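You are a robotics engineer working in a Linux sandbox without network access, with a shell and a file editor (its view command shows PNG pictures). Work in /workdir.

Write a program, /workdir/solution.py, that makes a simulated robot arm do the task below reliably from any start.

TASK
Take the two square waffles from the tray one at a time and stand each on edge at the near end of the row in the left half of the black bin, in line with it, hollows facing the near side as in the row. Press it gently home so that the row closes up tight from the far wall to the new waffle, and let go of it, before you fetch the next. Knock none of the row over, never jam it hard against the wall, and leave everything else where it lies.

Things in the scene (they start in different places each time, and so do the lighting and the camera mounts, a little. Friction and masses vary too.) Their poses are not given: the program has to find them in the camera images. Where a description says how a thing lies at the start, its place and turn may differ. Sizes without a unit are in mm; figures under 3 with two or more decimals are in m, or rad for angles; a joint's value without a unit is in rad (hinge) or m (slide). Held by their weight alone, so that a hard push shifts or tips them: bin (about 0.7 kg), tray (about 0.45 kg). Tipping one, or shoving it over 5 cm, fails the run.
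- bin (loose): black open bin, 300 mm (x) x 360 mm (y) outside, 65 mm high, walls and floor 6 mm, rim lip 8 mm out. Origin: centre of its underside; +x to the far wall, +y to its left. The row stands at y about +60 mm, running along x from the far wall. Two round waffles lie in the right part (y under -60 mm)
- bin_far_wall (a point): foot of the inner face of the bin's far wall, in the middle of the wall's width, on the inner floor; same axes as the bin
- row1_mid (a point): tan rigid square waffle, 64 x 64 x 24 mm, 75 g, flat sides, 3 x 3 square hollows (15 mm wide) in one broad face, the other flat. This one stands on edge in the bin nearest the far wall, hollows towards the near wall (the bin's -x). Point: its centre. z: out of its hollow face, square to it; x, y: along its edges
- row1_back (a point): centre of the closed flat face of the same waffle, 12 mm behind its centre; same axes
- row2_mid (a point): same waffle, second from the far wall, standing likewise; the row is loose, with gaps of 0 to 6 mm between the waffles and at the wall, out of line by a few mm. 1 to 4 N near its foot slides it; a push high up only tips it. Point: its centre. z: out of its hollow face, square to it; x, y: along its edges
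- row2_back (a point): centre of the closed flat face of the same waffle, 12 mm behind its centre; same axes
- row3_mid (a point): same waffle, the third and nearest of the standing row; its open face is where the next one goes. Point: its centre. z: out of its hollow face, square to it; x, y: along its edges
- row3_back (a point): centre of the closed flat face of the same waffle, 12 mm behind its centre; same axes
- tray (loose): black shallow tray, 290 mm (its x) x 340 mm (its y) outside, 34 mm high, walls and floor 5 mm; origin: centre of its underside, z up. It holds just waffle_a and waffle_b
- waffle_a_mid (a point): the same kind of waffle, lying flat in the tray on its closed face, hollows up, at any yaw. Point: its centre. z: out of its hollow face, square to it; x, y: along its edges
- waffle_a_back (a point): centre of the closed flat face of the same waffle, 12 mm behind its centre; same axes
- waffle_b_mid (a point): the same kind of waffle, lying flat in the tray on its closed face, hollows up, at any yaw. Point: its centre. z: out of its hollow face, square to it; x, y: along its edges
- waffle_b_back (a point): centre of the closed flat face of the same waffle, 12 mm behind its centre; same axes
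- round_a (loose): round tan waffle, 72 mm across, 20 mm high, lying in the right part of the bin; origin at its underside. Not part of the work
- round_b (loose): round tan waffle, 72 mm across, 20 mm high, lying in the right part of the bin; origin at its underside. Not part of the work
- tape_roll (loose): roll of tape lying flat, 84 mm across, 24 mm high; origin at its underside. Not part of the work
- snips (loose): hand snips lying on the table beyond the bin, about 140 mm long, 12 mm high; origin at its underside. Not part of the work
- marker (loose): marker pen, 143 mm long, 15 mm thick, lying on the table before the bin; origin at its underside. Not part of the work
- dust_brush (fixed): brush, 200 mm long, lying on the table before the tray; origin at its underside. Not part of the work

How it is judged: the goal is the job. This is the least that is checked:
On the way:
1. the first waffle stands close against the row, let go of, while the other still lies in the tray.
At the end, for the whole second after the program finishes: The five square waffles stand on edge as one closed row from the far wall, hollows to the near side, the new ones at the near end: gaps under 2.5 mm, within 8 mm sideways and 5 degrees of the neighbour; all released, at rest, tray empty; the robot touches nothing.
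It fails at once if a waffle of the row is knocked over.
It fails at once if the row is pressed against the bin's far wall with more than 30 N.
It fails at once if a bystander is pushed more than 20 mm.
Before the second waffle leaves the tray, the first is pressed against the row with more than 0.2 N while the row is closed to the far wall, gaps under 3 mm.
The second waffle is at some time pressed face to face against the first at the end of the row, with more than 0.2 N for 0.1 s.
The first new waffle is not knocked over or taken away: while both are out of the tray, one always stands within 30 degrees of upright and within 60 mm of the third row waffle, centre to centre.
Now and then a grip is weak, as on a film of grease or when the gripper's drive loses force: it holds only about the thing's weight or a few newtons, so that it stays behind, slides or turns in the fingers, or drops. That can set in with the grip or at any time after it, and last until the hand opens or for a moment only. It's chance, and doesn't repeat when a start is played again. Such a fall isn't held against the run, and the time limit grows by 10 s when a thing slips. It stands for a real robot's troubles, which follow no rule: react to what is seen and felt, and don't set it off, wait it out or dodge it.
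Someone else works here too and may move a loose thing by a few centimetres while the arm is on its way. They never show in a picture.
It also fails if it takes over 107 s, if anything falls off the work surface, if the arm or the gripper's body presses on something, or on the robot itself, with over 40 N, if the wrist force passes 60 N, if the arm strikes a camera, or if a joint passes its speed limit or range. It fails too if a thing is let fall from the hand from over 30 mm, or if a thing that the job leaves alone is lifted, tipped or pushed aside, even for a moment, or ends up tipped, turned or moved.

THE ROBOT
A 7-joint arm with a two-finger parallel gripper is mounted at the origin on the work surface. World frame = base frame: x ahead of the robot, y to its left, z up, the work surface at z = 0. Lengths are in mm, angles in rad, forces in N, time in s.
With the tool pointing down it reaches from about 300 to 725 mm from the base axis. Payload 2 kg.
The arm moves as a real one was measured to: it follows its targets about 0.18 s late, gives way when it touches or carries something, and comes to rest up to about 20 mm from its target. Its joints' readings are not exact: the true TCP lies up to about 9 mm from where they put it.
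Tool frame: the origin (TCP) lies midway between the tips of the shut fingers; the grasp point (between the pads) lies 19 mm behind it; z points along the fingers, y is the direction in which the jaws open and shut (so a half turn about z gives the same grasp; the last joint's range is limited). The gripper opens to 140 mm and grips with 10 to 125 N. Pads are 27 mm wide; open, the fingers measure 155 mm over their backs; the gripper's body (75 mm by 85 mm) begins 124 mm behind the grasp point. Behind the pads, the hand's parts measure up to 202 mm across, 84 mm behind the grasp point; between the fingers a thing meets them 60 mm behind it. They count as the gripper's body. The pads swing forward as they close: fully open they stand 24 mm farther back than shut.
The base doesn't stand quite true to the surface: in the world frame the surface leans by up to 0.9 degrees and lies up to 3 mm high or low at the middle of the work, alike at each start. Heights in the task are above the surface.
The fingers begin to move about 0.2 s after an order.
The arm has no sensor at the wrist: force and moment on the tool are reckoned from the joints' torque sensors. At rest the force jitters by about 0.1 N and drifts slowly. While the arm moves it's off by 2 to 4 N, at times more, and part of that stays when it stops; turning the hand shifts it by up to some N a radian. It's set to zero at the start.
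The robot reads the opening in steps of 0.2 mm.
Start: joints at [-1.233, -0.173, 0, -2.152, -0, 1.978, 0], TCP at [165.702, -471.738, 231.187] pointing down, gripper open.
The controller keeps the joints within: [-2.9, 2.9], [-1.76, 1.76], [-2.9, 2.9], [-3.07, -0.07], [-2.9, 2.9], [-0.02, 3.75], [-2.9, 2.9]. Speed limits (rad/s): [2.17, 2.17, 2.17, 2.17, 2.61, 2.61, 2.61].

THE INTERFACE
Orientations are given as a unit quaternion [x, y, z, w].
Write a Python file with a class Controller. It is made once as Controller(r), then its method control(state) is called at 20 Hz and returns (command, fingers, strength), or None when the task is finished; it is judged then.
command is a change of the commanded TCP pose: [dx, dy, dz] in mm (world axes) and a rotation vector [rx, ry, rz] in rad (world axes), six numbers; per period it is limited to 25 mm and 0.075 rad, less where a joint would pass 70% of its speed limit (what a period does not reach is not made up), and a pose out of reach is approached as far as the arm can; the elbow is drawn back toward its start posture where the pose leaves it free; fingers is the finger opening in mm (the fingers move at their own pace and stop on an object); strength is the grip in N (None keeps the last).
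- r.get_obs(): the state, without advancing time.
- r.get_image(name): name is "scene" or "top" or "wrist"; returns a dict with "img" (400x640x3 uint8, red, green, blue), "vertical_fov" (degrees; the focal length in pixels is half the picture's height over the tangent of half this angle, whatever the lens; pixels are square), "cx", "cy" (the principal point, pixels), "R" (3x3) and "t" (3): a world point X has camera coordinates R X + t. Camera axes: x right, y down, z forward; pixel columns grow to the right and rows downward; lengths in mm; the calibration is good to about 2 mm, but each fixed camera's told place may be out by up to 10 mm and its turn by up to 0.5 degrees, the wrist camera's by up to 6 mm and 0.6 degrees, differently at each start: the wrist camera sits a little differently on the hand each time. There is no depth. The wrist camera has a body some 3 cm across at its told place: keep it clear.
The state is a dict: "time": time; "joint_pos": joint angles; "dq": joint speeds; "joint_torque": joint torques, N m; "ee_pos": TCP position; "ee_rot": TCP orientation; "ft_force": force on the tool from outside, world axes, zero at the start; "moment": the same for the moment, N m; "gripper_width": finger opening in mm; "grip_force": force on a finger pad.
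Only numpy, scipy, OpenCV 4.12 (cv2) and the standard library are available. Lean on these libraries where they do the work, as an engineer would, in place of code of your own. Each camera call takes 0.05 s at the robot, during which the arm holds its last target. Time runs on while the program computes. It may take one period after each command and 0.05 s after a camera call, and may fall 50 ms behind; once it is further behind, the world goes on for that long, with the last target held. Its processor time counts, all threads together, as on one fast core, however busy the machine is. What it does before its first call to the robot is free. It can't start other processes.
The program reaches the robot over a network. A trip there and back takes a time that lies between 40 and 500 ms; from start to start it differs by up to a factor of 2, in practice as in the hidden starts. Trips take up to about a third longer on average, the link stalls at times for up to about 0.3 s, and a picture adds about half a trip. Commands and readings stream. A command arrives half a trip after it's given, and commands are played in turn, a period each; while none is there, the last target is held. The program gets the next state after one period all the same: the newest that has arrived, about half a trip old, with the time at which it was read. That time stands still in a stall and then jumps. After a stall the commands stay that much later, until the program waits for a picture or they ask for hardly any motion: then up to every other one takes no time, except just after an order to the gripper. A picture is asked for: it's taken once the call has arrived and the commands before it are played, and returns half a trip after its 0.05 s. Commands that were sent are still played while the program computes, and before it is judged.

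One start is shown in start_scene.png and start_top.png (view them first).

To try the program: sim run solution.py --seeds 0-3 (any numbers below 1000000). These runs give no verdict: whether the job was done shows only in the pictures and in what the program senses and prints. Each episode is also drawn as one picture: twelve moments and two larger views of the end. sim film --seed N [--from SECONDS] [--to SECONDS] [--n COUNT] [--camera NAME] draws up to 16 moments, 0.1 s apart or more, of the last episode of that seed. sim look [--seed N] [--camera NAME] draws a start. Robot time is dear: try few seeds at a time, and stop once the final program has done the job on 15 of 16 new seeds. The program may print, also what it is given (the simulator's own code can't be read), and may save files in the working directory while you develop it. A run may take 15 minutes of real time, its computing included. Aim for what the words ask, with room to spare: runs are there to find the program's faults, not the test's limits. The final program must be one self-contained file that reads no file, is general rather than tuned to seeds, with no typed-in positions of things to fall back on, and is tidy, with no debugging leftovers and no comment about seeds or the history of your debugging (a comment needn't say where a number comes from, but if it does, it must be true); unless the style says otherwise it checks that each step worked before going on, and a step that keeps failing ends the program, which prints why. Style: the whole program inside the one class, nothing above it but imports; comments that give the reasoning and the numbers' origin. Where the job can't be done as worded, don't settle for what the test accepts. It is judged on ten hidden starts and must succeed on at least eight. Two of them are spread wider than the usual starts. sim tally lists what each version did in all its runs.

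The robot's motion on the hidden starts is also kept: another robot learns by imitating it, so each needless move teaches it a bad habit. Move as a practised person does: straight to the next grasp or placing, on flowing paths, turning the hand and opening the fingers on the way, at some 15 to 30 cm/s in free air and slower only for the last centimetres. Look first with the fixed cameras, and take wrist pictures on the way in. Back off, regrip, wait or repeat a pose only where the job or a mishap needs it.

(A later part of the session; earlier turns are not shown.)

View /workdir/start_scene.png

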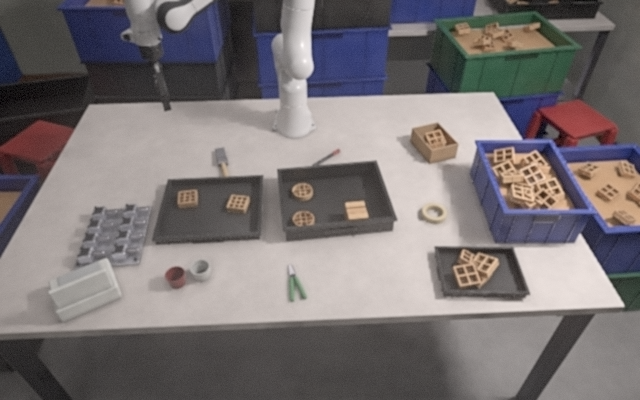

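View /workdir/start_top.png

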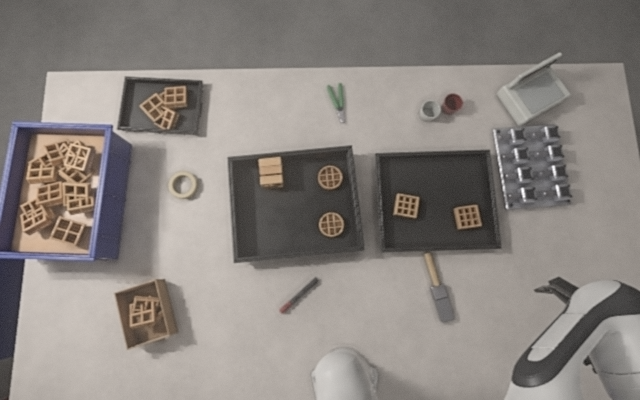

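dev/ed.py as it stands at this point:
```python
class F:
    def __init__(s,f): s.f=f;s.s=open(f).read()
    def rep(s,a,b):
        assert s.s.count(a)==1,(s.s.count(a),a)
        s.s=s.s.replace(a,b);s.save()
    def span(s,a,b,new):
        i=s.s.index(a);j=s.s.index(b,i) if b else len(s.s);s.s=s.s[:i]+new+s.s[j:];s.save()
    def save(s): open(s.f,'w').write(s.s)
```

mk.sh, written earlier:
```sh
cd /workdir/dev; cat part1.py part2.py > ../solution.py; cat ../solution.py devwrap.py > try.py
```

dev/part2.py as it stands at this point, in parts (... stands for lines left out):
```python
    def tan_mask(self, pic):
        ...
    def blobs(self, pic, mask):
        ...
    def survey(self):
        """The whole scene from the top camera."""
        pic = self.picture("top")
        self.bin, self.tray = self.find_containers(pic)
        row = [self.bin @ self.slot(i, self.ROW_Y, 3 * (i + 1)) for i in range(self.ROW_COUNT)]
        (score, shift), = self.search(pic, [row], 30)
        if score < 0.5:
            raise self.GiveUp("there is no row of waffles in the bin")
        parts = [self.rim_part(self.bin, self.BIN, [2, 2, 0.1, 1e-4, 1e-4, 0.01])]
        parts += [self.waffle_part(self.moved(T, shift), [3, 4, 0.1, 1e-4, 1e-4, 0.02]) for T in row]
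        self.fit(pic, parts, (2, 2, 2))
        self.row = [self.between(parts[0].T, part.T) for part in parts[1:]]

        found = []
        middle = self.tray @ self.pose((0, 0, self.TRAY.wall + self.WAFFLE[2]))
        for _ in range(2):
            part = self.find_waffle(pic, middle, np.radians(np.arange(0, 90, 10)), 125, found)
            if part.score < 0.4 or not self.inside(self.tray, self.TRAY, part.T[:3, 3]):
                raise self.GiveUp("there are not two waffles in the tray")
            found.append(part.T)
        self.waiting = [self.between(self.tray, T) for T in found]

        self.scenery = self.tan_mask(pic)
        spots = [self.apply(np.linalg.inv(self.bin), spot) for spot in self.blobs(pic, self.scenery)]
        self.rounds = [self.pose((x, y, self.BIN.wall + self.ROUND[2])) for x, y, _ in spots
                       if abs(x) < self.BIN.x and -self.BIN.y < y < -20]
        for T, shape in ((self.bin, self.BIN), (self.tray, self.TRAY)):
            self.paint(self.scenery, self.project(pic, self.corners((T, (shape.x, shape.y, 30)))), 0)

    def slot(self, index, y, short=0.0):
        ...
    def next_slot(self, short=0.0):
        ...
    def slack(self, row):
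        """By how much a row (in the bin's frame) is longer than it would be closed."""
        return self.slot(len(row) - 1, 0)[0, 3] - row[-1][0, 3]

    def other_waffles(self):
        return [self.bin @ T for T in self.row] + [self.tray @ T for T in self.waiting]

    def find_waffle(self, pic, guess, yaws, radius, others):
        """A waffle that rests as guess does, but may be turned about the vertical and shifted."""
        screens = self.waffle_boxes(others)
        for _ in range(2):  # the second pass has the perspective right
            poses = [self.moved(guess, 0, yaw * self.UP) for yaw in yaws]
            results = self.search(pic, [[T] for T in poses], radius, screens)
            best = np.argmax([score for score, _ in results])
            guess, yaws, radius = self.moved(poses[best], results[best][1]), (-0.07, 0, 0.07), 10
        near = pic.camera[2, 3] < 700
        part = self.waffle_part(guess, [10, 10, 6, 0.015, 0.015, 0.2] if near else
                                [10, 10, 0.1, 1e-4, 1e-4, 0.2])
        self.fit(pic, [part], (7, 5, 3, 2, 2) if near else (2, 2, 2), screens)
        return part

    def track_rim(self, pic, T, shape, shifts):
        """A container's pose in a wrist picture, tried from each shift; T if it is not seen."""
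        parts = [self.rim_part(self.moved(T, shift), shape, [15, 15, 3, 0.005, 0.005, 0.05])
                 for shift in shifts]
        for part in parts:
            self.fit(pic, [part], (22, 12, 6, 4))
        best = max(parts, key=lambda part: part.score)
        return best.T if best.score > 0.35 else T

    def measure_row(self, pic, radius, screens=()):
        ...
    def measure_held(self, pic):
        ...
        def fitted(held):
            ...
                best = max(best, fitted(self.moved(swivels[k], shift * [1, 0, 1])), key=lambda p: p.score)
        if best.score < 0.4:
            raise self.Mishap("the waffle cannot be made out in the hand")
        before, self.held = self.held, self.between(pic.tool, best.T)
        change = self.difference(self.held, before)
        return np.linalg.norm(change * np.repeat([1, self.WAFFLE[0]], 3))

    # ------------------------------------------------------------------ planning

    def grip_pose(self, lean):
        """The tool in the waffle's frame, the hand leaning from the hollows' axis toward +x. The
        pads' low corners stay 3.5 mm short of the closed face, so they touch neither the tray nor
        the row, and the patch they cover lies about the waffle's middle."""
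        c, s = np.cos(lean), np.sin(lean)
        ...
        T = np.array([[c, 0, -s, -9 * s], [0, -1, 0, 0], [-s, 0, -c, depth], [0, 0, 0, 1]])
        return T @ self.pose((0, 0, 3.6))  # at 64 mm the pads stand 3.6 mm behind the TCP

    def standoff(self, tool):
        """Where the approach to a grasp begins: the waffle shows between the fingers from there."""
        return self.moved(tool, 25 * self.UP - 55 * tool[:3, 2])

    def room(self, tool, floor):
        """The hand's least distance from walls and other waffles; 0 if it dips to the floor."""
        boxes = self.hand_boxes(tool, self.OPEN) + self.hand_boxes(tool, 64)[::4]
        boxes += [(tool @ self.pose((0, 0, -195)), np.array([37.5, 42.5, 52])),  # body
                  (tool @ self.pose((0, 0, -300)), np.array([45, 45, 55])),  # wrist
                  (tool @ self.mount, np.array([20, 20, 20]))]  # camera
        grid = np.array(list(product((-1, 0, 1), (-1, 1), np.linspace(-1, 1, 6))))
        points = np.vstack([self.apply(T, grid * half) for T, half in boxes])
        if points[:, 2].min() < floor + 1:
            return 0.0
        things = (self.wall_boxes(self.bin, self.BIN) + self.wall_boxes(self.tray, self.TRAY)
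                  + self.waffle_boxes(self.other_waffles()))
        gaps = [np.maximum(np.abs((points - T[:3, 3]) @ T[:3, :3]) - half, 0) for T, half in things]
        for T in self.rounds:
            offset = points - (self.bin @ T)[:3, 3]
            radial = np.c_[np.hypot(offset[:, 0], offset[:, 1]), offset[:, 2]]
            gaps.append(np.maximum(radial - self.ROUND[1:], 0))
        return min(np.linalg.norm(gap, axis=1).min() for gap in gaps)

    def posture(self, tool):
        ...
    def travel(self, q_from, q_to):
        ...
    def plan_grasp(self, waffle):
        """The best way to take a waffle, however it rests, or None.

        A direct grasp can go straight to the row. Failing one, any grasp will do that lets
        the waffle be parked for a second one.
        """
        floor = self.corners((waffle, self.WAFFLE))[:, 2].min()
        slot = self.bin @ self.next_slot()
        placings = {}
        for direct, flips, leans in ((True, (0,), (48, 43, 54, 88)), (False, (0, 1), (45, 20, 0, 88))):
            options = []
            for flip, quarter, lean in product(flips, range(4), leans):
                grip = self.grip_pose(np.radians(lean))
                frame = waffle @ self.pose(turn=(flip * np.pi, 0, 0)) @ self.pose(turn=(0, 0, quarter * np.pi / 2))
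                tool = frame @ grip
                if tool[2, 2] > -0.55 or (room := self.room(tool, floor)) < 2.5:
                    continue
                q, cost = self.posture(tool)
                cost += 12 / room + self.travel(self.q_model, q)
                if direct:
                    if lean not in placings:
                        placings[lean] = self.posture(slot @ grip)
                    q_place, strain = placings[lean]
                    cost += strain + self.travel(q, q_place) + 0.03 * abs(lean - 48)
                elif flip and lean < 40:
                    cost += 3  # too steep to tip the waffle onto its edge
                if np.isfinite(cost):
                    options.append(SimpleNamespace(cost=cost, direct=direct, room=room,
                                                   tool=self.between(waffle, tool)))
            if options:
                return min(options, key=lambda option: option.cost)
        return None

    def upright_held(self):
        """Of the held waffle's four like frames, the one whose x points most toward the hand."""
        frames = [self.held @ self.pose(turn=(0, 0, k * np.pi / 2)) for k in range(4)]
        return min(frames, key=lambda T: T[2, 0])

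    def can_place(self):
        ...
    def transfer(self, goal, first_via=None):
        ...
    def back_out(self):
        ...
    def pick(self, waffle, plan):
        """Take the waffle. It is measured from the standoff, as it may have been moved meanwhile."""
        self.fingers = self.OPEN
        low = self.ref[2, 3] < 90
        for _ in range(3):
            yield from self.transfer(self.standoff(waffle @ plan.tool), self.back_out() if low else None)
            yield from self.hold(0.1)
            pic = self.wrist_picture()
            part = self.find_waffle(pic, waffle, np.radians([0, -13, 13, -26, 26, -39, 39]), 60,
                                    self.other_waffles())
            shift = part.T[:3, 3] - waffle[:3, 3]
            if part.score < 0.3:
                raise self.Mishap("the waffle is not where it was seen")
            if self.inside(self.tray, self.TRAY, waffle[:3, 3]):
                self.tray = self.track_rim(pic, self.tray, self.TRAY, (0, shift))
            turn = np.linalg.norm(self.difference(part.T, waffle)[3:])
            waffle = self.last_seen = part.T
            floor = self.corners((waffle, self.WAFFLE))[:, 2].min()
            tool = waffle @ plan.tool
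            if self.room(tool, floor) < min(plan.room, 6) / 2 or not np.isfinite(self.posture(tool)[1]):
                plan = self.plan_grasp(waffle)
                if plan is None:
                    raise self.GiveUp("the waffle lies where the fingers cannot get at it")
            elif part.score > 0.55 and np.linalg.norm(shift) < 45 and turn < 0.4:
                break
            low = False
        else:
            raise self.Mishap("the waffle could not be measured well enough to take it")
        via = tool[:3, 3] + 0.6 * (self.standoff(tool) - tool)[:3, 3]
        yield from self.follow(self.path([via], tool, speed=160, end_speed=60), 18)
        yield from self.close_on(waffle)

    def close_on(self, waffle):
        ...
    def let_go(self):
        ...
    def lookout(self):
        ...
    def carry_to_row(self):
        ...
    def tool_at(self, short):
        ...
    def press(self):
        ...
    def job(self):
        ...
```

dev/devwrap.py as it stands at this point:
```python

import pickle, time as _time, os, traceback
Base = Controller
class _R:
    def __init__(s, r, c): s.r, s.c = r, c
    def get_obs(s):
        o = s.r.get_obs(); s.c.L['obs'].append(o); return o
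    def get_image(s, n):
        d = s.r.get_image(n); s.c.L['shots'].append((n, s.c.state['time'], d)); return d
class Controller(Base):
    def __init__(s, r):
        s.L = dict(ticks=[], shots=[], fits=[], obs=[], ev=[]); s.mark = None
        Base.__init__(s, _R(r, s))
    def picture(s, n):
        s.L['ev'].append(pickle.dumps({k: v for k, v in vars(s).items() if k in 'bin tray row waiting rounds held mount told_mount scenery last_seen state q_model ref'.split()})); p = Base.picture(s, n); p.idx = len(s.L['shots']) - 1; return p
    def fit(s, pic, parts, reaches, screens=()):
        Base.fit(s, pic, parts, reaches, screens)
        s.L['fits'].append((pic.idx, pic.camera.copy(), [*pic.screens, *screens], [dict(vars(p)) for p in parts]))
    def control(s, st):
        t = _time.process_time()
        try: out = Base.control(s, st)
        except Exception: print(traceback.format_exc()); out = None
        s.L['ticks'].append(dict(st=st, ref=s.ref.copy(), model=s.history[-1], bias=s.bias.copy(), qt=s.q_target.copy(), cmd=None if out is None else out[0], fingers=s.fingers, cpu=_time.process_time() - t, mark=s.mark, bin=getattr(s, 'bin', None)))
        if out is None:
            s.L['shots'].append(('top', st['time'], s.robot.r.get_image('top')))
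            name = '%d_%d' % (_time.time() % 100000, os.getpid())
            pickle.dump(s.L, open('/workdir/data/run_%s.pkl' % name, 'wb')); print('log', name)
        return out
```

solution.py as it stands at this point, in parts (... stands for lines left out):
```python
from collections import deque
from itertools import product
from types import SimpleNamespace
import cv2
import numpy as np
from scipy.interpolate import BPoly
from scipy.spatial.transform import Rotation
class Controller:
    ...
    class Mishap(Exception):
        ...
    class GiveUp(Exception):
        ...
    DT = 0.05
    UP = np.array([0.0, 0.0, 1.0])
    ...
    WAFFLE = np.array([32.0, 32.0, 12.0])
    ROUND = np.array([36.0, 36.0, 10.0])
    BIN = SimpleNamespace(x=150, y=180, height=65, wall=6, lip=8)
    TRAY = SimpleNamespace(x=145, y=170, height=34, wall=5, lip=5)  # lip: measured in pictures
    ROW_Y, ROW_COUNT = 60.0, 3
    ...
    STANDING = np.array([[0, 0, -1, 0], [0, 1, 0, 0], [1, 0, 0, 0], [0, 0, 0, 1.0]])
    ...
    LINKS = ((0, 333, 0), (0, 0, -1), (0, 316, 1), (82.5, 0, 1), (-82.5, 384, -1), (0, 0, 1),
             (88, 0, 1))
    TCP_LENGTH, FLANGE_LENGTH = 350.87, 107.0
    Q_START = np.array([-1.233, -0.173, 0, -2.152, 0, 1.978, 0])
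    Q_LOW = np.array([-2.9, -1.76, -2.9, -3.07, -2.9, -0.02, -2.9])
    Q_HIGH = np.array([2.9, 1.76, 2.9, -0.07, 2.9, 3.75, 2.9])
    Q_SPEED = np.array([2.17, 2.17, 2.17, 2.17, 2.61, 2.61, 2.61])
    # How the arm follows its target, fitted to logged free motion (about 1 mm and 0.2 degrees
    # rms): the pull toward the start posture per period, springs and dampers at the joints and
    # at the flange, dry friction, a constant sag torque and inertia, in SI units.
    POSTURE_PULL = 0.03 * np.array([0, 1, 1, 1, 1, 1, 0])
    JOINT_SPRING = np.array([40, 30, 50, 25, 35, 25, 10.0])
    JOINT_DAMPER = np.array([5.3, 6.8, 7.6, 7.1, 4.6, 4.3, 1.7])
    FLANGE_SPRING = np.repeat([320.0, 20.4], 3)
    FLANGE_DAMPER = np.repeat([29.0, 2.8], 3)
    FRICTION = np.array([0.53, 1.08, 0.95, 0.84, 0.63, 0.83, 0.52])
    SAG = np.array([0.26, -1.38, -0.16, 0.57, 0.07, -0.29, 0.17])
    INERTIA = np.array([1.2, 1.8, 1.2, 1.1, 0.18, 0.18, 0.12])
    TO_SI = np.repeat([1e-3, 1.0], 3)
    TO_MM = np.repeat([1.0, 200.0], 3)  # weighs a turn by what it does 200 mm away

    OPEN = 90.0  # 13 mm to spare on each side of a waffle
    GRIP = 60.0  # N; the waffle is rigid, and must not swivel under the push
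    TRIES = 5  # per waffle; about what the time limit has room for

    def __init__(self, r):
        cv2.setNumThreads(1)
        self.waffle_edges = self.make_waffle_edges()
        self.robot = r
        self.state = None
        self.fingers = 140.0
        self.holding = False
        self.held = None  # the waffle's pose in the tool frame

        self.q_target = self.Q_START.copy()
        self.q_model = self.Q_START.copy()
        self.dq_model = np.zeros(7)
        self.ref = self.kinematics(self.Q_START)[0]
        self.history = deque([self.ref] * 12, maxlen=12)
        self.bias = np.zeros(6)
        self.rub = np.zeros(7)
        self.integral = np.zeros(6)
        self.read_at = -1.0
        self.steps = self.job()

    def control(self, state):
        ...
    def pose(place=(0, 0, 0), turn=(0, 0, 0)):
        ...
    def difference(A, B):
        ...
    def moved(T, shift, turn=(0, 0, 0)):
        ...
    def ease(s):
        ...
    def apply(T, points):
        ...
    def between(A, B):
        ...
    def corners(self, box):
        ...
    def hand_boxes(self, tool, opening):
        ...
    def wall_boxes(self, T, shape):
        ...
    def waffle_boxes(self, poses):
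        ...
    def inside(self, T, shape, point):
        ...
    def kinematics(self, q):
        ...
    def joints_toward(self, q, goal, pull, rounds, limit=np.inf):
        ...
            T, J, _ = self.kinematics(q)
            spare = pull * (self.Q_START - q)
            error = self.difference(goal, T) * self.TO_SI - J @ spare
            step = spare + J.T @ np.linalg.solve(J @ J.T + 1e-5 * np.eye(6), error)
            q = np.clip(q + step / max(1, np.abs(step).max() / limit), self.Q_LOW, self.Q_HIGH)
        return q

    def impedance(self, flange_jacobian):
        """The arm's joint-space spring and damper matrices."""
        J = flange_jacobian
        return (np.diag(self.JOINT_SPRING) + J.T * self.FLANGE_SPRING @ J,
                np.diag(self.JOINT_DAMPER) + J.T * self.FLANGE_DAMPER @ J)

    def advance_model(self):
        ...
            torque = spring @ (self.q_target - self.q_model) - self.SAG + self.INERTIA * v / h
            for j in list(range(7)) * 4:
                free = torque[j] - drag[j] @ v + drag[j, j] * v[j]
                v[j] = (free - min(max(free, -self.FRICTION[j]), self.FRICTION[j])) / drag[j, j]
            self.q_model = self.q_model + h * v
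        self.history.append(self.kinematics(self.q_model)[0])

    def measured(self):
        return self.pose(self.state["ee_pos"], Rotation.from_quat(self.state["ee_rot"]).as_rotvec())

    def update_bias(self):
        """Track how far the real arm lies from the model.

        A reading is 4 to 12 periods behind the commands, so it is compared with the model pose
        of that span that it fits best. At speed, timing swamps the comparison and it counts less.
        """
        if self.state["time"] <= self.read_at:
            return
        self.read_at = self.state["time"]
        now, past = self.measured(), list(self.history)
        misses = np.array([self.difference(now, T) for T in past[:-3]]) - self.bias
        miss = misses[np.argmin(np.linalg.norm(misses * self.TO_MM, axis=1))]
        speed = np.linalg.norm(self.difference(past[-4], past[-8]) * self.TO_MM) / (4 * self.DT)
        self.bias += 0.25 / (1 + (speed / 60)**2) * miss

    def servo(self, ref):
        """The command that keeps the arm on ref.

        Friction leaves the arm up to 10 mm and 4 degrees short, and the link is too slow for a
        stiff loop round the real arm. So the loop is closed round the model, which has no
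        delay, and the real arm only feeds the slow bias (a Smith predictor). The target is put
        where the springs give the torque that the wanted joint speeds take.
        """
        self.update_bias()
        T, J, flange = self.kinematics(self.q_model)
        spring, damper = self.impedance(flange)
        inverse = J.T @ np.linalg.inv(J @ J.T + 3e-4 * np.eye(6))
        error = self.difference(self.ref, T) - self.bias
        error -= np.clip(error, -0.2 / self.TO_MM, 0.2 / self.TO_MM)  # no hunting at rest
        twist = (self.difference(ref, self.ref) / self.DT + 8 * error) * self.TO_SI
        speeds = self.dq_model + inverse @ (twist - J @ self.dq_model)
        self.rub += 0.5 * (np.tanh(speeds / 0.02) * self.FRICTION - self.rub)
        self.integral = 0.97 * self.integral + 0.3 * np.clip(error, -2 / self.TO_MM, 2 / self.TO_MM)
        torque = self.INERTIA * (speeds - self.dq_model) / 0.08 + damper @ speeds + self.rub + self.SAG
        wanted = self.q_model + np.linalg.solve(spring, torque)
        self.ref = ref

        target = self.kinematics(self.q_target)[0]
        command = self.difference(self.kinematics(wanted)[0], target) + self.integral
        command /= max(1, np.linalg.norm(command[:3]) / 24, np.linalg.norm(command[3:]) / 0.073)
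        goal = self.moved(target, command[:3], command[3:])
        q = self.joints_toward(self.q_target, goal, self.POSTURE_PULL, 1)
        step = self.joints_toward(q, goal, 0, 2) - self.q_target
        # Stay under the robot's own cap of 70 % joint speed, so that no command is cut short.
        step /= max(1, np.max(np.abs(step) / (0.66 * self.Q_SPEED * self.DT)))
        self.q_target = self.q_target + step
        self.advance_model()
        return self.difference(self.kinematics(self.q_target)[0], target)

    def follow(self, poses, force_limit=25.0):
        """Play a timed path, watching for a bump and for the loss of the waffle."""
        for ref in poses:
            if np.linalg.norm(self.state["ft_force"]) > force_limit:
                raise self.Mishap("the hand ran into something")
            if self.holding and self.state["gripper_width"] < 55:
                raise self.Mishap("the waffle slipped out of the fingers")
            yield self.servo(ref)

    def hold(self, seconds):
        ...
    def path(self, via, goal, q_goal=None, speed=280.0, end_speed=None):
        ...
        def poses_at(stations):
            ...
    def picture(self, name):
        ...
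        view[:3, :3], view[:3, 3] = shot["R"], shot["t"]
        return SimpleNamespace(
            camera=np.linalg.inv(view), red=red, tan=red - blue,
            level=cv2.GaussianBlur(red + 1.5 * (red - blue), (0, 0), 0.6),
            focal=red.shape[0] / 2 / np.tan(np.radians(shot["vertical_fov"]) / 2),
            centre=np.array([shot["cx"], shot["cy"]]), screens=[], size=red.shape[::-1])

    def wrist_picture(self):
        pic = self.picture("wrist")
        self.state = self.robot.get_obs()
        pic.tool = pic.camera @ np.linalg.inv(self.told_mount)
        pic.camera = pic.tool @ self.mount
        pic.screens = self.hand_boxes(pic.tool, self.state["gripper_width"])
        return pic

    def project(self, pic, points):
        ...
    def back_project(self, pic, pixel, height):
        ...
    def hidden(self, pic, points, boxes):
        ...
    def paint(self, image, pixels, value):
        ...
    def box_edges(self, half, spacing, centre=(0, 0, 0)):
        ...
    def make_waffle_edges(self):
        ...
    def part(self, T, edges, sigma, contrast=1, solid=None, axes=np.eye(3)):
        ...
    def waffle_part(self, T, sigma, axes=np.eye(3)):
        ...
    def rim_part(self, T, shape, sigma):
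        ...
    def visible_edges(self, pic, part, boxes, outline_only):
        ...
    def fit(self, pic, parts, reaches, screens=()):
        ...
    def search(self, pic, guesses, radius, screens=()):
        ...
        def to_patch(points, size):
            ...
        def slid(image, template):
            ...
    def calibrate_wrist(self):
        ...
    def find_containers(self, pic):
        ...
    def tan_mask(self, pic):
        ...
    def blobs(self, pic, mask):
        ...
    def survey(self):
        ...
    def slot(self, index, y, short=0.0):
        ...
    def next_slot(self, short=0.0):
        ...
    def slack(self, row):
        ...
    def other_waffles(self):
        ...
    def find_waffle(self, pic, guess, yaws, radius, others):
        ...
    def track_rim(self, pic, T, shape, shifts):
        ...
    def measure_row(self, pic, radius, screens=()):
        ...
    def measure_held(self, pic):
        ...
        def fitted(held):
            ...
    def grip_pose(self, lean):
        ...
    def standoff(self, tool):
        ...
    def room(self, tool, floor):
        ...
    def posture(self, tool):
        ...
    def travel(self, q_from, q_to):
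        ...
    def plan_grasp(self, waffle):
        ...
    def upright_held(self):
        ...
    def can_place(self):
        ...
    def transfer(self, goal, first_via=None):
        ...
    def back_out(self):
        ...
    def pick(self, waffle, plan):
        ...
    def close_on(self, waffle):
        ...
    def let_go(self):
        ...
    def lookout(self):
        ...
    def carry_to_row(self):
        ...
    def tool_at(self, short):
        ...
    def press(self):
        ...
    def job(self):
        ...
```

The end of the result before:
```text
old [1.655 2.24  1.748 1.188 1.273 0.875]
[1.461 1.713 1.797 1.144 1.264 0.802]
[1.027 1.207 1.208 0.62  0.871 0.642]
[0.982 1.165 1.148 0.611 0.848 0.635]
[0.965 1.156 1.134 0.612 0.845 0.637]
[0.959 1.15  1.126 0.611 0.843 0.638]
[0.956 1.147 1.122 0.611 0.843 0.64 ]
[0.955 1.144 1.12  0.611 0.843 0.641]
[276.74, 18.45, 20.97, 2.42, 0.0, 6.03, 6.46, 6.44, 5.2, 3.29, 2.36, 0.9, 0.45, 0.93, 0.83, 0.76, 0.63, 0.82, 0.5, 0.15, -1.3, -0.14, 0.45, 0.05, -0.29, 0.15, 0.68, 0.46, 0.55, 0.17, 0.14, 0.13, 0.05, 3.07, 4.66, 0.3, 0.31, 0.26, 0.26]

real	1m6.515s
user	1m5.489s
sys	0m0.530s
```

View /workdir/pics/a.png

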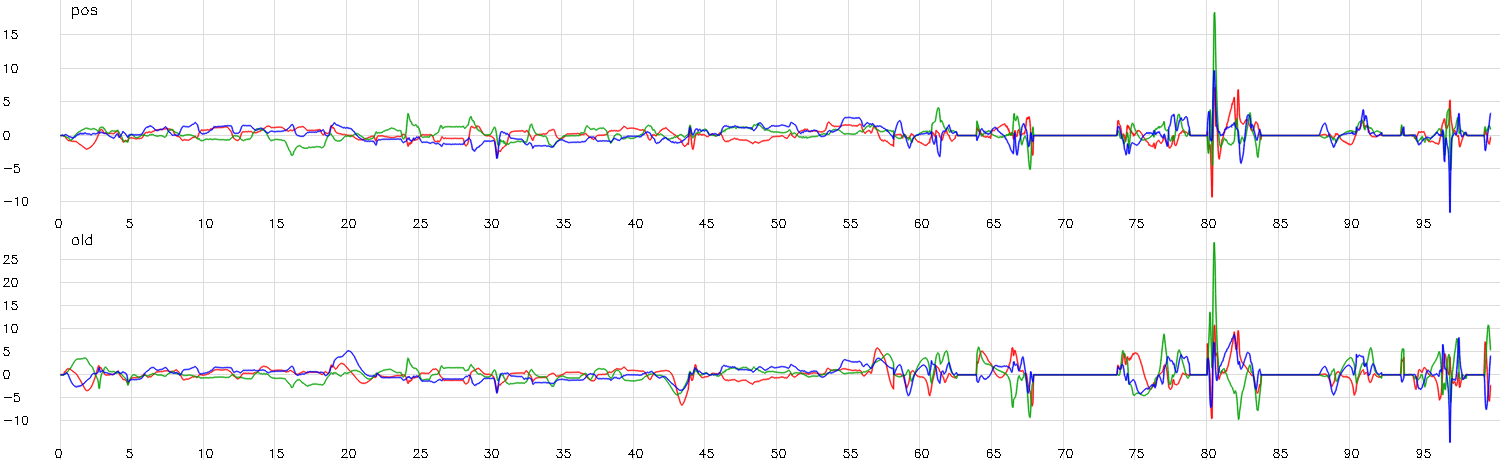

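```bash
cd /workdir/dev; python - <<'E'
from ed import F
f=F('part1.py')
f.span("    # How the arm follows","    TO_SI",'''    # How the arm follows its target, fitted to logged free motion (about 1 mm and 0.2 degrees
    # rms), in SI units: the pull toward the start posture per period; spring, damper and inertia
    # at the joints and at the flange; dry friction; and a constant torque that makes it sag.
    POSTURE_PULL = 0.03 * np.array([0, 1, 1, 1, 1, 1, 0])
    AT_JOINTS = np.array([[40, 30, 50, 25, 35, 25, 10],
                          [6.0, 6.5, 6.4, 5.2, 3.3, 2.4, 0.9],
                          [0.8, 0.95, 0.58, 0.17, 0.14, 0.13, 0.05]])
    AT_FLANGE = np.repeat([[277, 18.5], [21, 2.4], [3.1, 0]], 3, axis=1)
    FRICTION = np.array([0.45, 0.93, 0.83, 0.76, 0.63, 0.82, 0.5])
    SAG = np.array([0.15, -1.3, -0.14, 0.45, 0.05, -0.29, 0.15])
''')
f.span("    def impedance","    def measured",'''    def dynamics(self):
        """The arm model where it stands: TCP pose, Jacobian, the spring, damper and inertia
        matrices, and the steady torque that sag, the waffle's weight and the push ask for."""
        T, J, flange = self.kinematics(self.q_model)
        matrices = [np.diag(joints) + flange.T * tip @ flange
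                    for joints, tip in zip(self.AT_JOINTS, self.AT_FLANGE)]
        force = self.push + self.holding * self.WEIGHT * self.UP
        return T, J, *matrices, self.SAG + force @ J[:3]

    def advance_model(self):
        """One period of the arm model: implicit steps, dry friction by Gauss-Seidel sweeps."""
        h = self.DT / 2
        _, _, spring, damper, inertia, load = self.dynamics()
        drag = damper + inertia / h + h * spring
        v = self.dq_model
        for _ in range(2):
            torque = spring @ (self.q_target - self.q_model) - load + inertia @ v / h
            for j in list(range(7)) * 6:
                free = torque[j] - drag[j] @ v + drag[j, j] * v[j]
                v[j] = (free - min(max(free, -self.FRICTION[j]), self.FRICTION[j])) / drag[j, j]
            self.q_model = self.q_model + h * v
        self.history.append(self.kinematics(self.q_model)[0])

''')
f.rep('''        T, J, flange = self.kinematics(self.q_model)
        spring, damper = self.impedance(flange)
''','''        T, J, spring, damper, inertia, load = self.dynamics()
''')
f.rep("self.INERTIA * (speeds - self.dq_model) / 0.08 + damper @ speeds + self.rub + self.SAG","inertia @ (speeds - self.dq_model) / 0.08 + damper @ speeds + self.rub + load")
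f.rep("        self.bias += 0.25","""        if self.push.any():  # along a push the arm is to stay soft, or it would shove the bin
            miss[:3] -= self.push * (miss[:3] @ self.push) / (self.push @ self.push)
        self.bias += 0.25""")
f.rep("        self.rub = np.zeros(7)\n","        self.rub = np.zeros(7)\n        self.push = np.zeros(3)\n        self.pace = np.zeros(6)\n")
f.rep("        twist = (self.difference(ref, self.ref) / self.DT","        self.pace = self.difference(ref, self.ref)\n        twist = (self.pace / self.DT")
f.rep("    ROUND =","    WEIGHT = 0.74\n    ROUND =")
f.rep("OPEN = 90.0  # 13 mm","OPEN = 94.0  # 15 mm")
f.span("    def follow","    def path",'''    def follow(self, poses, bump=10.0):
        """Play a timed path, watching for the loss of the waffle and for a bump: a change of
        force beyond the few newtons by which the reading is off while the arm moves."""
        before = np.array(self.state["ft_force"])
        for ref in poses:
            if np.linalg.norm(self.state["ft_force"] - before) > bump:
                self.ref, self.pace = self.measured(), np.zeros(6)
                raise self.Mishap("the hand ran into something")
            if self.holding and self.state["gripper_width"] < 50:
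                self.holding = False
                raise self.Mishap("the waffle slipped out of the fingers")
            if np.linalg.norm(self.difference(self.ref, self.history[-1])[:3]) > 50:
                raise self.GiveUp("the arm cannot follow its path")
            yield self.servo(ref)

    def hold(self, seconds):
        yield from self.follow([self.ref] * round(seconds / self.DT), np.inf)

    def brake(self):
        """Come to rest softly after a path was broken off."""
        self.push, pace = np.zeros(3), self.pace
        for share in np.linspace(0.8, 0, 5):
            yield self.servo(self.moved(self.ref, share * pace[:3], share * pace[3:]))

''')
f.rep('''    def wrist_picture(self):
        pic = self.picture("wrist")
''','''    def wrist_picture(self):
        """The hand's pose at that instant follows from the camera's told pose."""
        pic = self.picture("wrist")
''')
f=F('part2.py')
f.rep("[10, 10, 6, 0.015, 0.015, 0.2]","[10, 10, 6, 0.03, 0.03, 0.2]")
f.span("    def track_rim","    # ------------------------------------------------------------------ planning",'''    def find_fallen(self, pic, spot):
        """A waffle near spot in a wrist picture, resting any way up: flat, on edge or leaning."""
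        others = self.waffle_boxes(self.other_waffles())
        matches = []
        for tilt in np.radians([0, 20, 45, 68, 90, 112, 135, 160, 180]):
            T = self.pose(spot, (0, tilt, 0))
            T[2, 3] = self.BIN.wall + np.abs(T[2, :3]) @ self.WAFFLE
            yaws = np.radians(np.arange(0, 90 if abs(T[2, 2]) > 0.99 else 360, 15))
            poses = [self.moved(T, 0, yaw * self.UP) for yaw in yaws]
            results = self.search(pic, [[T] for T in poses], 45, others + self.round_boxes())
            ranked = sorted(zip(results, poses), key=lambda match: -match[0][0])
            matches += [(score, self.moved(T, shift)) for (score, shift), T in ranked[:3]]
        parts = [self.waffle_part(T, [10, 10, 10, 0.2, 0.2, 0.2])
                 for _, T in sorted(matches, key=lambda match: -match[0])[:14]]
        for part in parts:
            self.fit(pic, [part], (8, 6, 4, 3, 2, 2), others)
        # A bare outline is easy to match, so the amount of edge explained counts as well.
        return max(parts, key=lambda part: part.score**2 * part.seen)

    def track_rim(self, pic, T, shape, shift):
        """A container's pose in a wrist picture, whether or not it shares the shift that a waffle
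        in it has shown. T if too little of the rim is seen."""
        parts = [self.rim_part(self.moved(T, share * shift), shape, [15, 15, 3, 0.005, 0.005, 0.05])
                 for share in (0, 1)]
        for part in parts:
            self.fit(pic, [part], (22, 12, 6, 4))
        best = max(parts, key=lambda part: part.score)
        return best.T if best.score > 0.35 else T

    def measure_row(self, pic, row, afresh):
        """Bin and row (given in the bin's frame) together from a wrist picture. Afresh, they are
        searched for first; otherwise the last measurement, made near here, is only refined.
        Returns the fitted rim and the fitted waffles."""
        screens = self.waffle_boxes([pic.tool @ self.held]) if self.holding else []
        T, sigma, reaches = self.bin, [3, 3, 1, 0.004, 0.004, 0.01], (6, 4, 3, 2, 2)
        if afresh:
            (_, shift), = self.search(pic, [[T @ waffle for waffle in row]], 60, screens)
            T, sigma, reaches = self.moved(T, shift), [8, 8, 5, 0.012, 0.012, 0.05], (16, 10, 6, 4, 3, 2, 2)
        parts = [self.rim_part(T, self.BIN, sigma)]
        parts += [self.waffle_part(T @ waffle, [3, 3, 0.2, 0.003, 0.005, 0.04]) for waffle in row]
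        self.fit(pic, parts, reaches, screens)
        self.bin = parts[0].T
        self.row = [self.between(self.bin, part.T) for part in parts[1:]]
        return parts[0], parts[1:]

    def measure_held(self, pic):
        """The waffle's pose in the hand. Returns how far it has slid or swivelled, in mm, which
        is infinite if it cannot be made out."""
        def fitted(held):
            part = self.waffle_part(pic.tool @ held, [6, 1.5, 6, 0.02, 0.15, 0.02], pic.tool[:3, :3])
            self.fit(pic, [part], (9, 6, 4, 3, 2, 2))
            return part

        parts = [fitted(self.held)]
        if parts[0].score < 0.6:  # a weak grip lets it swivel about the pads and slide along them
            swivels = [self.moved(self.held, 0, (0, angle, 0)) for angle in np.radians(np.arange(-96, 97, 12))]
            results = self.search(pic, [[pic.tool @ T] for T in swivels], 35)
            for k in np.argsort([-score for score, _ in results])[:4]:
                # One picture leaves the distance open, so three are tried along the line of sight.
                T = self.moved(swivels[k], pic.tool[:3, :3].T @ results[k][1])
                sight = (T - self.mount)[:3, 3] / np.linalg.norm((T - self.mount)[:3, 3])
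                T = self.moved(T, sight * ((swivels[k] - T)[:3, 3] @ sight))
                parts += [fitted(self.moved(T, step * sight - (0, T[1, 3], 0))) for step in (-15, 0, 15)]
        best = max(parts, key=lambda part: part.score**2 * part.seen)
        if best.score < 0.4:
            return np.inf
        held = self.between(pic.tool, best.T)
        slip = np.linalg.norm(self.difference(held, self.held) * np.repeat([1, self.WAFFLE[0]], 3))
        self.held = self.upright(held)
        return slip

    def upright(self, held):
        """Of a held waffle's four like frames, the one whose x is up when it stands in the row."""
        frames = [held @ self.pose(turn=(0, 0, k * np.pi / 2)) for k in range(4)]
        return min(frames, key=lambda T: T[1, 1])

''')
f.rep('''    def find_waffle(''','''    def round_boxes(self):
        return [(self.bin @ T, self.ROUND * [0.85, 0.85, 1]) for T in self.rounds]

    def find_waffle(''')
f.rep('''        things = (self.wall_boxes(self.bin, self.BIN) + self.wall_boxes(self.tray, self.TRAY)
                  + self.waffle_boxes(self.other_waffles()))
''','''        things = self.wall_boxes(self.bin, self.BIN) + self.wall_boxes(self.tray, self.TRAY)
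        things += self.waffle_boxes(self.tray @ T for T in self.waiting)
        # The pads are meant to come close to the row's face, so it counts as 3 mm farther off.
        things += [(self.bin @ T, self.WAFFLE - (0, 0, 3)) for T in self.row]
''')
f.rep('''    def room(self, tool, floor):
        """The hand's least distance from walls and other waffles; 0 if it dips to the floor."""''','''    def room(self, tool, waffle):
        """The hand's least distance from walls and other waffles when it takes or leaves a
        waffle; 0 if it would dip below the waffle's underside."""''')
f.rep("< floor + 1:","< self.corners((waffle, self.WAFFLE))[:, 2].min() + 1:")
f.rep('''        floor = self.corners((waffle, self.WAFFLE))[:, 2].min()
        slot =''','''        slot =''')
f.rep("(room := self.room(tool, floor))","(room := self.room(tool, waffle))")
f.span("    def upright_held",None,'''    def plan_parking(self):
        """A free spot and an attitude in which to leave the held waffle so that it can be taken
        again for the row: hollows up or on edge, and hollows down only as a last resort."""
        now = self.ref @ self.held
        spots = [self.apply(self.bin, (-40, self.ROW_Y, self.BIN.wall))]
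        spots += [self.apply(self.tray, (x, y, self.TRAY.wall))
                  for x, y in ((0, 0), *product((-50, 50), (-70, 70)))]
        spots = [spot for spot in spots
                 if all(np.linalg.norm(spot - T[:3, 3]) > 95 for T in self.other_waffles())]
        options = []
        for axis, sign, spot, eighth in product(range(3), (1, -1), spots, range(-3, 5)):
            level = Rotation.align_vectors([self.UP], [sign * now[:3, axis]])[0].as_rotvec()
            rest = self.moved(self.moved(now, 0, level), 0, eighth * np.pi / 4 * self.UP)
            rest[:3, 3] = spot + (self.WAFFLE[axis] + 1.5) * self.UP
            if (rest @ np.linalg.inv(self.held))[2, 2] < -0.55:
                effort = np.linalg.norm(self.difference(rest, now) * self.TO_MM)
                options.append((effort + 2000 * (rest[2, 2] < -0.5), rest))
        for _, rest in sorted(options, key=lambda option: option[0]):
            tool = rest @ np.linalg.inv(self.held)
            if self.room(tool, rest) > 8 and self.posture(tool)[1] < 1.5:
                plan = self.plan_grasp(rest)
                if plan and (plan.direct or rest[2, 2] < -0.5):
                    return rest
        raise self.GiveUp("there is no way to put the waffle down for a new grip")

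    def can_place(self):
        """Whether the waffle, as it now sits in the hand, can be pressed against the row."""
        waffle = self.bin @ self.next_slot(self.slack(self.row))
        tool = waffle @ np.linalg.inv(self.held)
        return tool[2, 2] < -0.55 and self.room(tool, waffle) > 1.5 and self.posture(tool)[1] < 10

    def lookout(self):
        """The tool's pose on the way in to the row from which the camera sees the row past the
        held waffle. The hand still points some 40 degrees to the right of straight away from the
        base: pointing straight away at this height would stretch the wrist out, a singularity."""
        aside = 35 if self.held[2, 0] > -0.85 else 75  # a steep hand hides more of the row
        waffle = self.bin @ self.moved(self.next_slot(self.slack(self.row) + 20), (0, -aside, 105))
        askew = np.arctan2(waffle[1, 3], waffle[0, 3]) - np.arctan2(self.bin[1, 0], self.bin[0, 0])
        return self.moved(waffle, 0, -np.clip(0.72 - askew, 0.2, 0.7) * self.UP) @ np.linalg.inv(self.held)

    def tool_at(self, short):
        """The tool's pose with the held waffle that far short of its place. The waffle rides
        1.5 mm over the floor, and its foot leads by a degree so that the push acts low down."""
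        waffle = self.moved(self.next_slot(short), 1.5 * self.UP, (0, -0.017, 0))
        return self.bin @ waffle @ np.linalg.inv(self.held)

    def is_near(self, goal, distance, turn):
        move = self.difference(goal, self.ref)
        return np.linalg.norm(move[:3]) < distance and np.linalg.norm(move[3:]) < turn

    # ------------------------------------------------------------------ steps

    def way_out(self):
        """The point toward which the hand leaves: an open one draws back along its fingers so
        as not to brush the waffle between them, a full one rises."""
        here = self.ref[:3, 3]
        return here if self.holding or here[2] > 90 else here - 70 * self.ref[:3, 2] + 30 * self.UP

    def transfer(self, goal):
        """Free motion to goal, in an arc that clears the bin's rim and the row (70 mm high)."""
        if self.is_near(goal, 90, 0.5) and min(goal[2, 3], self.ref[2, 3]) > 55:
            poses = self.path([], goal)
        else:
            via = np.array([self.way_out(), goal[:3, 3]])
            via[:, 2] = np.maximum(via[:, 2], 165 if self.holding else 135)
            poses = self.path(via, goal, self.posture(goal)[0])
        yield from self.follow(poses, 22)  # a big turn alone shifts the force reading by 10 N
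        yield from self.hold(0.1)

    def pick(self, waffle):
        """Take the waffle and return the grasp used. The waffle is measured on the way in, as
        the top camera is too coarse and someone may have moved it meanwhile."""
        self.fingers = self.OPEN
        plan = None
        for _ in range(4):
            plan = plan or self.plan_grasp(waffle)
            if plan is None:
                raise self.GiveUp("the waffle lies where the fingers cannot get at it")
            around = self.is_near(waffle @ plan.tool, 30, 0.5)  # as after a grip that failed
            if not around:
                yield from self.transfer(self.standoff(waffle @ plan.tool))
            pic = self.wrist_picture()
            part = self.find_waffle(pic, waffle, np.radians([0, -13, 13, -26, 26, -39, 39]), 60,
                                    self.other_waffles())
            if part.score < 0.55:
                part = max(part, self.find_fallen(pic, waffle[:3, 3]), key=lambda p: p.score**2 * p.seen)
            if part.score < 0.35:
                self.last_seen = None
                raise self.Mishap("the waffle is not where it was seen")
            shift, turn = np.split(self.difference(part.T, waffle), 2)
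            if self.inside(self.tray, self.TRAY, waffle[:3, 3]):
                self.tray = self.track_rim(pic, self.tray, self.TRAY, shift)
            waffle = self.last_seen = part.T
            tool = waffle @ plan.tool
            if (np.linalg.norm(turn) > 0.4 or self.room(tool, waffle) < min(plan.room, 8) / 2
                    or not np.isfinite(self.posture(tool)[1])):
                plan = None
            elif part.score > 0.55 and np.linalg.norm(shift) < 45:
                break
        else:
            raise self.Mishap("the waffle could not be measured well enough to take it")
        via = [] if around else tool[:3, 3] + 0.6 * (self.standoff(tool) - tool)[:3, 3]
        yield from self.follow(self.path(via, tool, speed=180, end_speed=60))
        yield from self.close_on(waffle)
        return plan

    def close_on(self, waffle):
        """Shut the fingers, and check the grip by their opening and their force."""
        self.fingers = 0.0
        for _ in range(24):
            yield from self.hold(self.DT)
            if self.state["grip_force"] > self.GRIP / 2:
                break
        # Under 60 N the pads read about 3 mm less than the waffle's width.
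        wide_enough = abs(self.state["gripper_width"] - (2 * self.WAFFLE[0] - 2)) < 4
        if not wide_enough or self.state["grip_force"] < self.GRIP / 2:
            yield from self.let_go()
            raise self.Mishap("the grip is weak" if wide_enough else "the fingers missed the waffle's sides")
        self.holding = True
        held = self.between(self.measured(), waffle)
        held[1, 3] = 0  # the pads centre it
        self.held = self.upright(held)

    def let_go(self):
        self.holding = False
        self.fingers = self.OPEN
        for _ in range(30):
            yield from self.hold(self.DT)
            if self.state["gripper_width"] > self.OPEN - 20:
                return
        raise self.GiveUp("the fingers do not open")

    def carry_to_row(self):
        """Go to the lookout and measure waffle, row and bin in one picture. Returns whether the
        waffle could be made out in the hand."""
        for _ in range(2):
            yield from self.transfer(self.lookout())
            pic = self.wrist_picture()
            if not np.isfinite(self.measure_held(pic)):
                yield from self.hold(0.3)  # if it is just falling out, the fingers will tell
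                return False
            row = self.row
            rim, waffles = self.measure_row(pic, row, True)
            if rim.score > 0.35 and waffles[-1].score > 0.45:
                return True
            self.row = row
        raise self.GiveUp("the row's last waffle is not standing where it should")

    def press(self):
        """Set the waffle down before the row and slide it home.

        Measured: the row slides at about 2 N, and the whole bin at 4.5 N already, too close
        together for the force reading. So the hand goes only 1 mm past the place that the camera
        gave, and the arm's springs are loaded with 2 N on meeting the row. The load then grows
        only until the waffle has arrived and stands still.
        """
        ahead, home = self.bin[:3, 0], self.tool_at(0)
        self.mark = home
        meet = max(self.slack(self.row), 0)
        short, via = meet + 8, self.tool_at(meet + 20)[:3, 3] + 20 * self.UP
        if self.is_near(home, 60, 0.5):
            short, via = np.clip((home - self.ref)[:3, 3] @ ahead, 0, short), []
        yield from self.follow(self.path(via, self.tool_at(short), speed=220, end_speed=60))

        def slide(short):
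            speed, force, trail = 5.0, 0.0, {}
            for _ in range(round(5 / self.DT)):
                speed = min(speed + 3, 20, 4 * (short + 3))
                short = max(short - speed * self.DT, -1)
                if short < meet + 0.5:
                    force = min(force + 4 * self.DT, 2 if short > -1 else 9)
                self.push = force * ahead
                yield self.tool_at(short)
                past = trail[self.state["time"]] = (self.state["ee_pos"] - home[:3, 3]) @ ahead
                still = np.ptp(list(trail.values())[-4:]) < 0.3
                if past > 2.5 or (past > -1.5 and force > 3.5 and still):
                    break
            for share in (0.6, 0.3, 0, 0):
                self.push = share * force * ahead
                yield self.tool_at(-np.clip(past, -meet, 1))

        yield from self.follow(slide(short), 20)

    def is_home(self, waffle):
        """Whether a waffle (in the bin's frame) closes the row, with room to spare on what the
        task allows: 2.5 mm of gap, 8 mm sideways and 5 degrees."""
        x, y, _, *turn = self.difference(waffle, self.next_slot())
        return x > -2 and abs(y) < 4.5 and np.linalg.norm(turn) < np.radians(3.5)

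    def bring_home(self):
        """Press the held waffle against the row. Returns whether it now stands at the row's end
        and can be let go of; if not, it has to be parked."""
        near = self.is_near(self.tool_at(0), 60, 0.5)
        for _ in range(3):
            if not (near or (yield from self.carry_to_row())) or not self.can_place():
                return False
            yield from self.press()
            pic = self.wrist_picture()
            slip = self.measure_held(pic)
            if not np.isfinite(slip):
                yield from self.hold(0.3)
                return False
            # The row has been pushed along at least as far as the waffle now reaches.
            reach = self.corners((self.between(self.bin, pic.tool @ self.held), self.WAFFLE))[:, 0].max()
            slack = max(self.next_slot()[0, 3] + self.WAFFLE[2] - reach, 0)
            row = [self.slot(i, T[1, 3], np.clip(self.slot(i, 0)[0, 3] - T[0, 3], 0, slack))
                   for i, T in enumerate(self.row)]
            near = self.measure_row(pic, row, False)[0].score > 0.4
            self.row = row
            waffle = self.between(self.bin, pic.tool @ self.held)
            print('DBG pressed',round(slip,1),(self.difference(waffle, self.next_slot())*np.repeat([1,57],3)).round(1))
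            if near and self.is_home(waffle):
                return True
            if near and slip > 3:  # more pressing would only slip again: stand it up for a new grip
                print("The waffle slid in the fingers.")
                if not self.can_place():
                    return False
                yield from self.follow(self.path([], self.tool_at(self.slack(row) + 2), speed=60))
                return True
        return near

    def release(self):
        """Let go and check the row. The last waffle is checked after the hand has withdrawn."""
        waffle = self.last_seen = self.measured() @ self.held
        yield from self.let_go()
        if not self.waiting:
            yield from self.follow(self.path([], self.moved(self.ref, self.way_out() - self.ref[:3, 3])))
        waffle = self.between(self.bin, waffle)
        guess = self.slot(len(self.row), waffle[1, 3], self.next_slot()[0, 3] - waffle[0, 3])
        new = self.measure_row(self.wrist_picture(), self.row + [guess], False)[1][-1]
        waffle = self.row.pop()
        print('DBG released',round(new.score,2),(self.difference(waffle, self.next_slot())*np.repeat([1,57],3)).round(1))
        if new.score < 0.35:
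            raise self.Mishap("the waffle did not stay where it was put")
        self.last_seen = new.T
        if not self.is_home(waffle):
            raise self.Mishap("the waffle does not close the row yet")
        self.row.append(waffle)

    def park(self):
        """Put the held waffle down for a new grip."""
        for _ in range(2):
            rest = self.plan_parking()
            yield from self.transfer(self.moved(rest, 70 * self.UP) @ np.linalg.inv(self.held))
            if not 8 < self.measure_held(self.wrist_picture()) < np.inf:
                break
        # Measuring may have renamed the waffle's sides, so the nearest like frame is taken.
        now = self.ref @ self.held
        rest = min((rest @ self.pose(turn=(0, 0, k * np.pi / 2)) for k in range(4)),
                   key=lambda T: np.linalg.norm(self.difference(T, now)[3:]))
        yield from self.follow(self.path([], rest @ np.linalg.inv(self.held), speed=180, end_speed=50), 15)
        self.last_seen = rest
        yield from self.let_go()

    def new_blobs(self):
        """Tan patches in the top picture that nothing known accounts for, nearest the hand first."""
        pic = self.picture("top")
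        mask = self.tan_mask(pic) & (1 - cv2.dilate(self.scenery, np.ones((3, 3))))
        T_bin, T_tray = self.top_view
        known = self.waffle_boxes([T_bin @ T for T in self.row] + [T_tray @ T for T in self.waiting])
        for T, half in known + [(T_bin @ T, self.ROUND) for T in self.rounds]:
            self.paint(mask, self.project(pic, self.corners((T, half + 3))), 0)
        return sorted(self.blobs(pic, mask), key=lambda spot: np.linalg.norm(spot - self.ref[:3, 3]))

    def find_lost(self):
        """Find a waffle that has fallen: roughly from the top, then exactly from the wrist."""
        yield from self.hold(0.3)
        for stand_aside in (False, True):
            if stand_aside:  # the arm may be hiding it from the top camera
                yield from self.transfer(self.kinematics(self.Q_START)[0])
            for spot in self.new_blobs()[:2]:
                views = []
                for yaw in np.arange(8) * np.pi / 4:  # a slant shows the sides as well as the top
                    frame = self.pose(spot, yaw * self.UP) @ self.grip_pose(0.4)
                    view = frame @ self.pose((25, 0, -115))
                    q, cost = self.posture(view)
                    views.append((cost + 2 * self.travel(self.q_model, q), view))
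                cost, view = min(views, key=lambda option: option[0])
                if not np.isfinite(cost):
                    continue
                yield from self.transfer(view)
                pic = self.wrist_picture()
                part = self.find_fallen(pic, spot)
                if part.score > 0.45:
                    if self.inside(self.bin, self.BIN, spot):
                        self.bin = self.track_rim(pic, self.bin, self.BIN, np.zeros(3))
                    self.last_seen = part.T
                    return
        raise self.GiveUp("the waffle that fell cannot be found")

    def add_to_row(self):
        """Get the waffle at last_seen into the row, starting over from wherever a try leaves it."""
        for _ in range(self.TRIES):
            try:
                if self.holding:
                    yield from self.park()
                if self.last_seen is None:
                    yield from self.find_lost()
                plan = yield from self.pick(self.last_seen)
                if plan.direct and (yield from self.bring_home()):
                    yield from self.release()
                    return
            except self.Mishap as mishap:
                print(f"At {self.state['time']:.1f} s {mishap}.")
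                if not self.holding:
                    self.fingers = self.OPEN
                yield from self.brake()
                # A waffle that was lost while the hand was still over it has stayed behind.
                if self.last_seen is not None and np.linalg.norm((self.last_seen - self.ref)[:2, 3]) > 110:
                    self.last_seen = None
        raise self.GiveUp(f"the waffle is still not in the row after {self.TRIES} tries")

    def job(self):
        self.calibrate_wrist()
        self.survey()
        # The waffle on the right, nearer the hand's start, goes first.
        self.waiting.sort(key=lambda T: -(self.tray @ T)[1, 3])
        while self.waiting:
            self.last_seen = self.tray @ self.waiting.pop()
            yield from self.add_to_row()
        print(f"Done: {len(self.row)} waffles stand in a closed row.")
''')
f.rep("        self.scenery = self.tan_mask(pic)\n","        self.top_view = self.bin, self.tray\n        self.scenery = self.tan_mask(pic)\n")
f=F('devwrap.py');f.rep("scenery last_seen","scenery top_view holding last_seen")
E
sh mk.sh; cd ..; sim run dev/try.py --seeds 1-4
```

```text
seed 1: ran (45.18 s, 0.31 s of it while the program computed)
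  peaks (forces smoothed over 0.04 s; joint_speed as a share of its limit): {'wrist_N': 5.7, 'joint_speed': 0.56}
  printed:
    DBG pressed 7.7 [-7.5  0.2  1.4  0.1  1.   0. ]
    DBG pressed 2.2 [ 6.   0.1  5.  -0.1 -0.5  0.1]
    DBG released 0.34 [ 3.6  5.5 -0.  -0.   0.   0.4]
    At 19.2 s the waffle did not stay where it was put.
    DBG pressed 1.3 [ 6.   1.   5.2  0.3 -0.9  0.1]
    DBG released 0.38 [ 5.8 -0.   0.  -0.   0.   0.5]
    DBG pressed 0.4 [-0.8  1.9  2.3 -0.1 -0.9  0. ]
    DBG pressed 0.2 [10.5 -0.8  4.4 -0.4 -1.7 -0.1]
    DBG released 0.15 [ 4.7  5.6 -0.  -0.   0.   0.3]
    At 43.3 s the waffle did not stay where it was put.
    Stopped: the waffle lies where the fingers cannot get at it
    log 20508_7035
seed 2: ran (19.08 s, 0.12 s of it while the program computed)
  peaks (forces smoothed over 0.04 s; joint_speed as a share of its limit): {'wrist_N': 6.95, 'joint_speed': 0.53}
  printed:
    DBG pressed 1.2 [-1.3 -1.2  2.5  0.2 -1.5 -0.3]
    Stopped: the row's last waffle is not standing where it should
    log 20361_7037
seed 3: ran (11.79 s, 0.12 s of it while the program computed)
  peaks (forces smoothed over 0.04 s; joint_speed as a share of its limit): {'wrist_N': 4.09, 'joint_speed': 0.47}
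  printed:
    Stopped: the row's last waffle is not standing where it should
    log 20328_7042
seed 4: ran (44.12 s, 1.62 s of it while the program computed)
  peaks (forces smoothed over 0.04 s; joint_speed as a share of its limit): {'wrist_N': 5.88, 'joint_speed': 0.52}
  printed:
    DBG pressed 2.7 [ 7.3  1.5  5.3  0.   2.6 -0.1]
    DBG released 0.19 [ 5.1  4.8 -0.  -0.  -0.  -0.1]
    At 14.6 s the waffle did not stay where it was put.
    DBG pressed 1.9 [ 3.2 -0.8  5.1 -0.   0.5 -0.1]
    DBG released 0.7 [ 1.1 -1.3 -0.  -0.   0.  -0.2]
    DBG pressed 0.6 [ 7.1  2.1  3.1  0.3 -1.1 -0.4]
    DBG released 0.07 [ 4.   6.8 -0.  -0.  -0.   0.2]
    At 35.3 s the waffle did not stay where it was put.
    DBG pressed 1.4 [ 5.6  0.6  3.5  0.1 -0.9 -0.2]
    DBG released 0.46 [ 1.8 -0.5  0.  -0.   0.   0.3]
    Done: 5 waffles stand in a closed row.
    log 20473_7043
seed 1 drawn, picture: /workdir/pics/film_15_1.png
seed 2 drawn, picture: /workdir/pics/film_15_2.png
seed 3 drawn, picture: /workdir/pics/film_15_3.png
seed 4 drawn, picture: /workdir/pics/film_15_4.png
4 run
```

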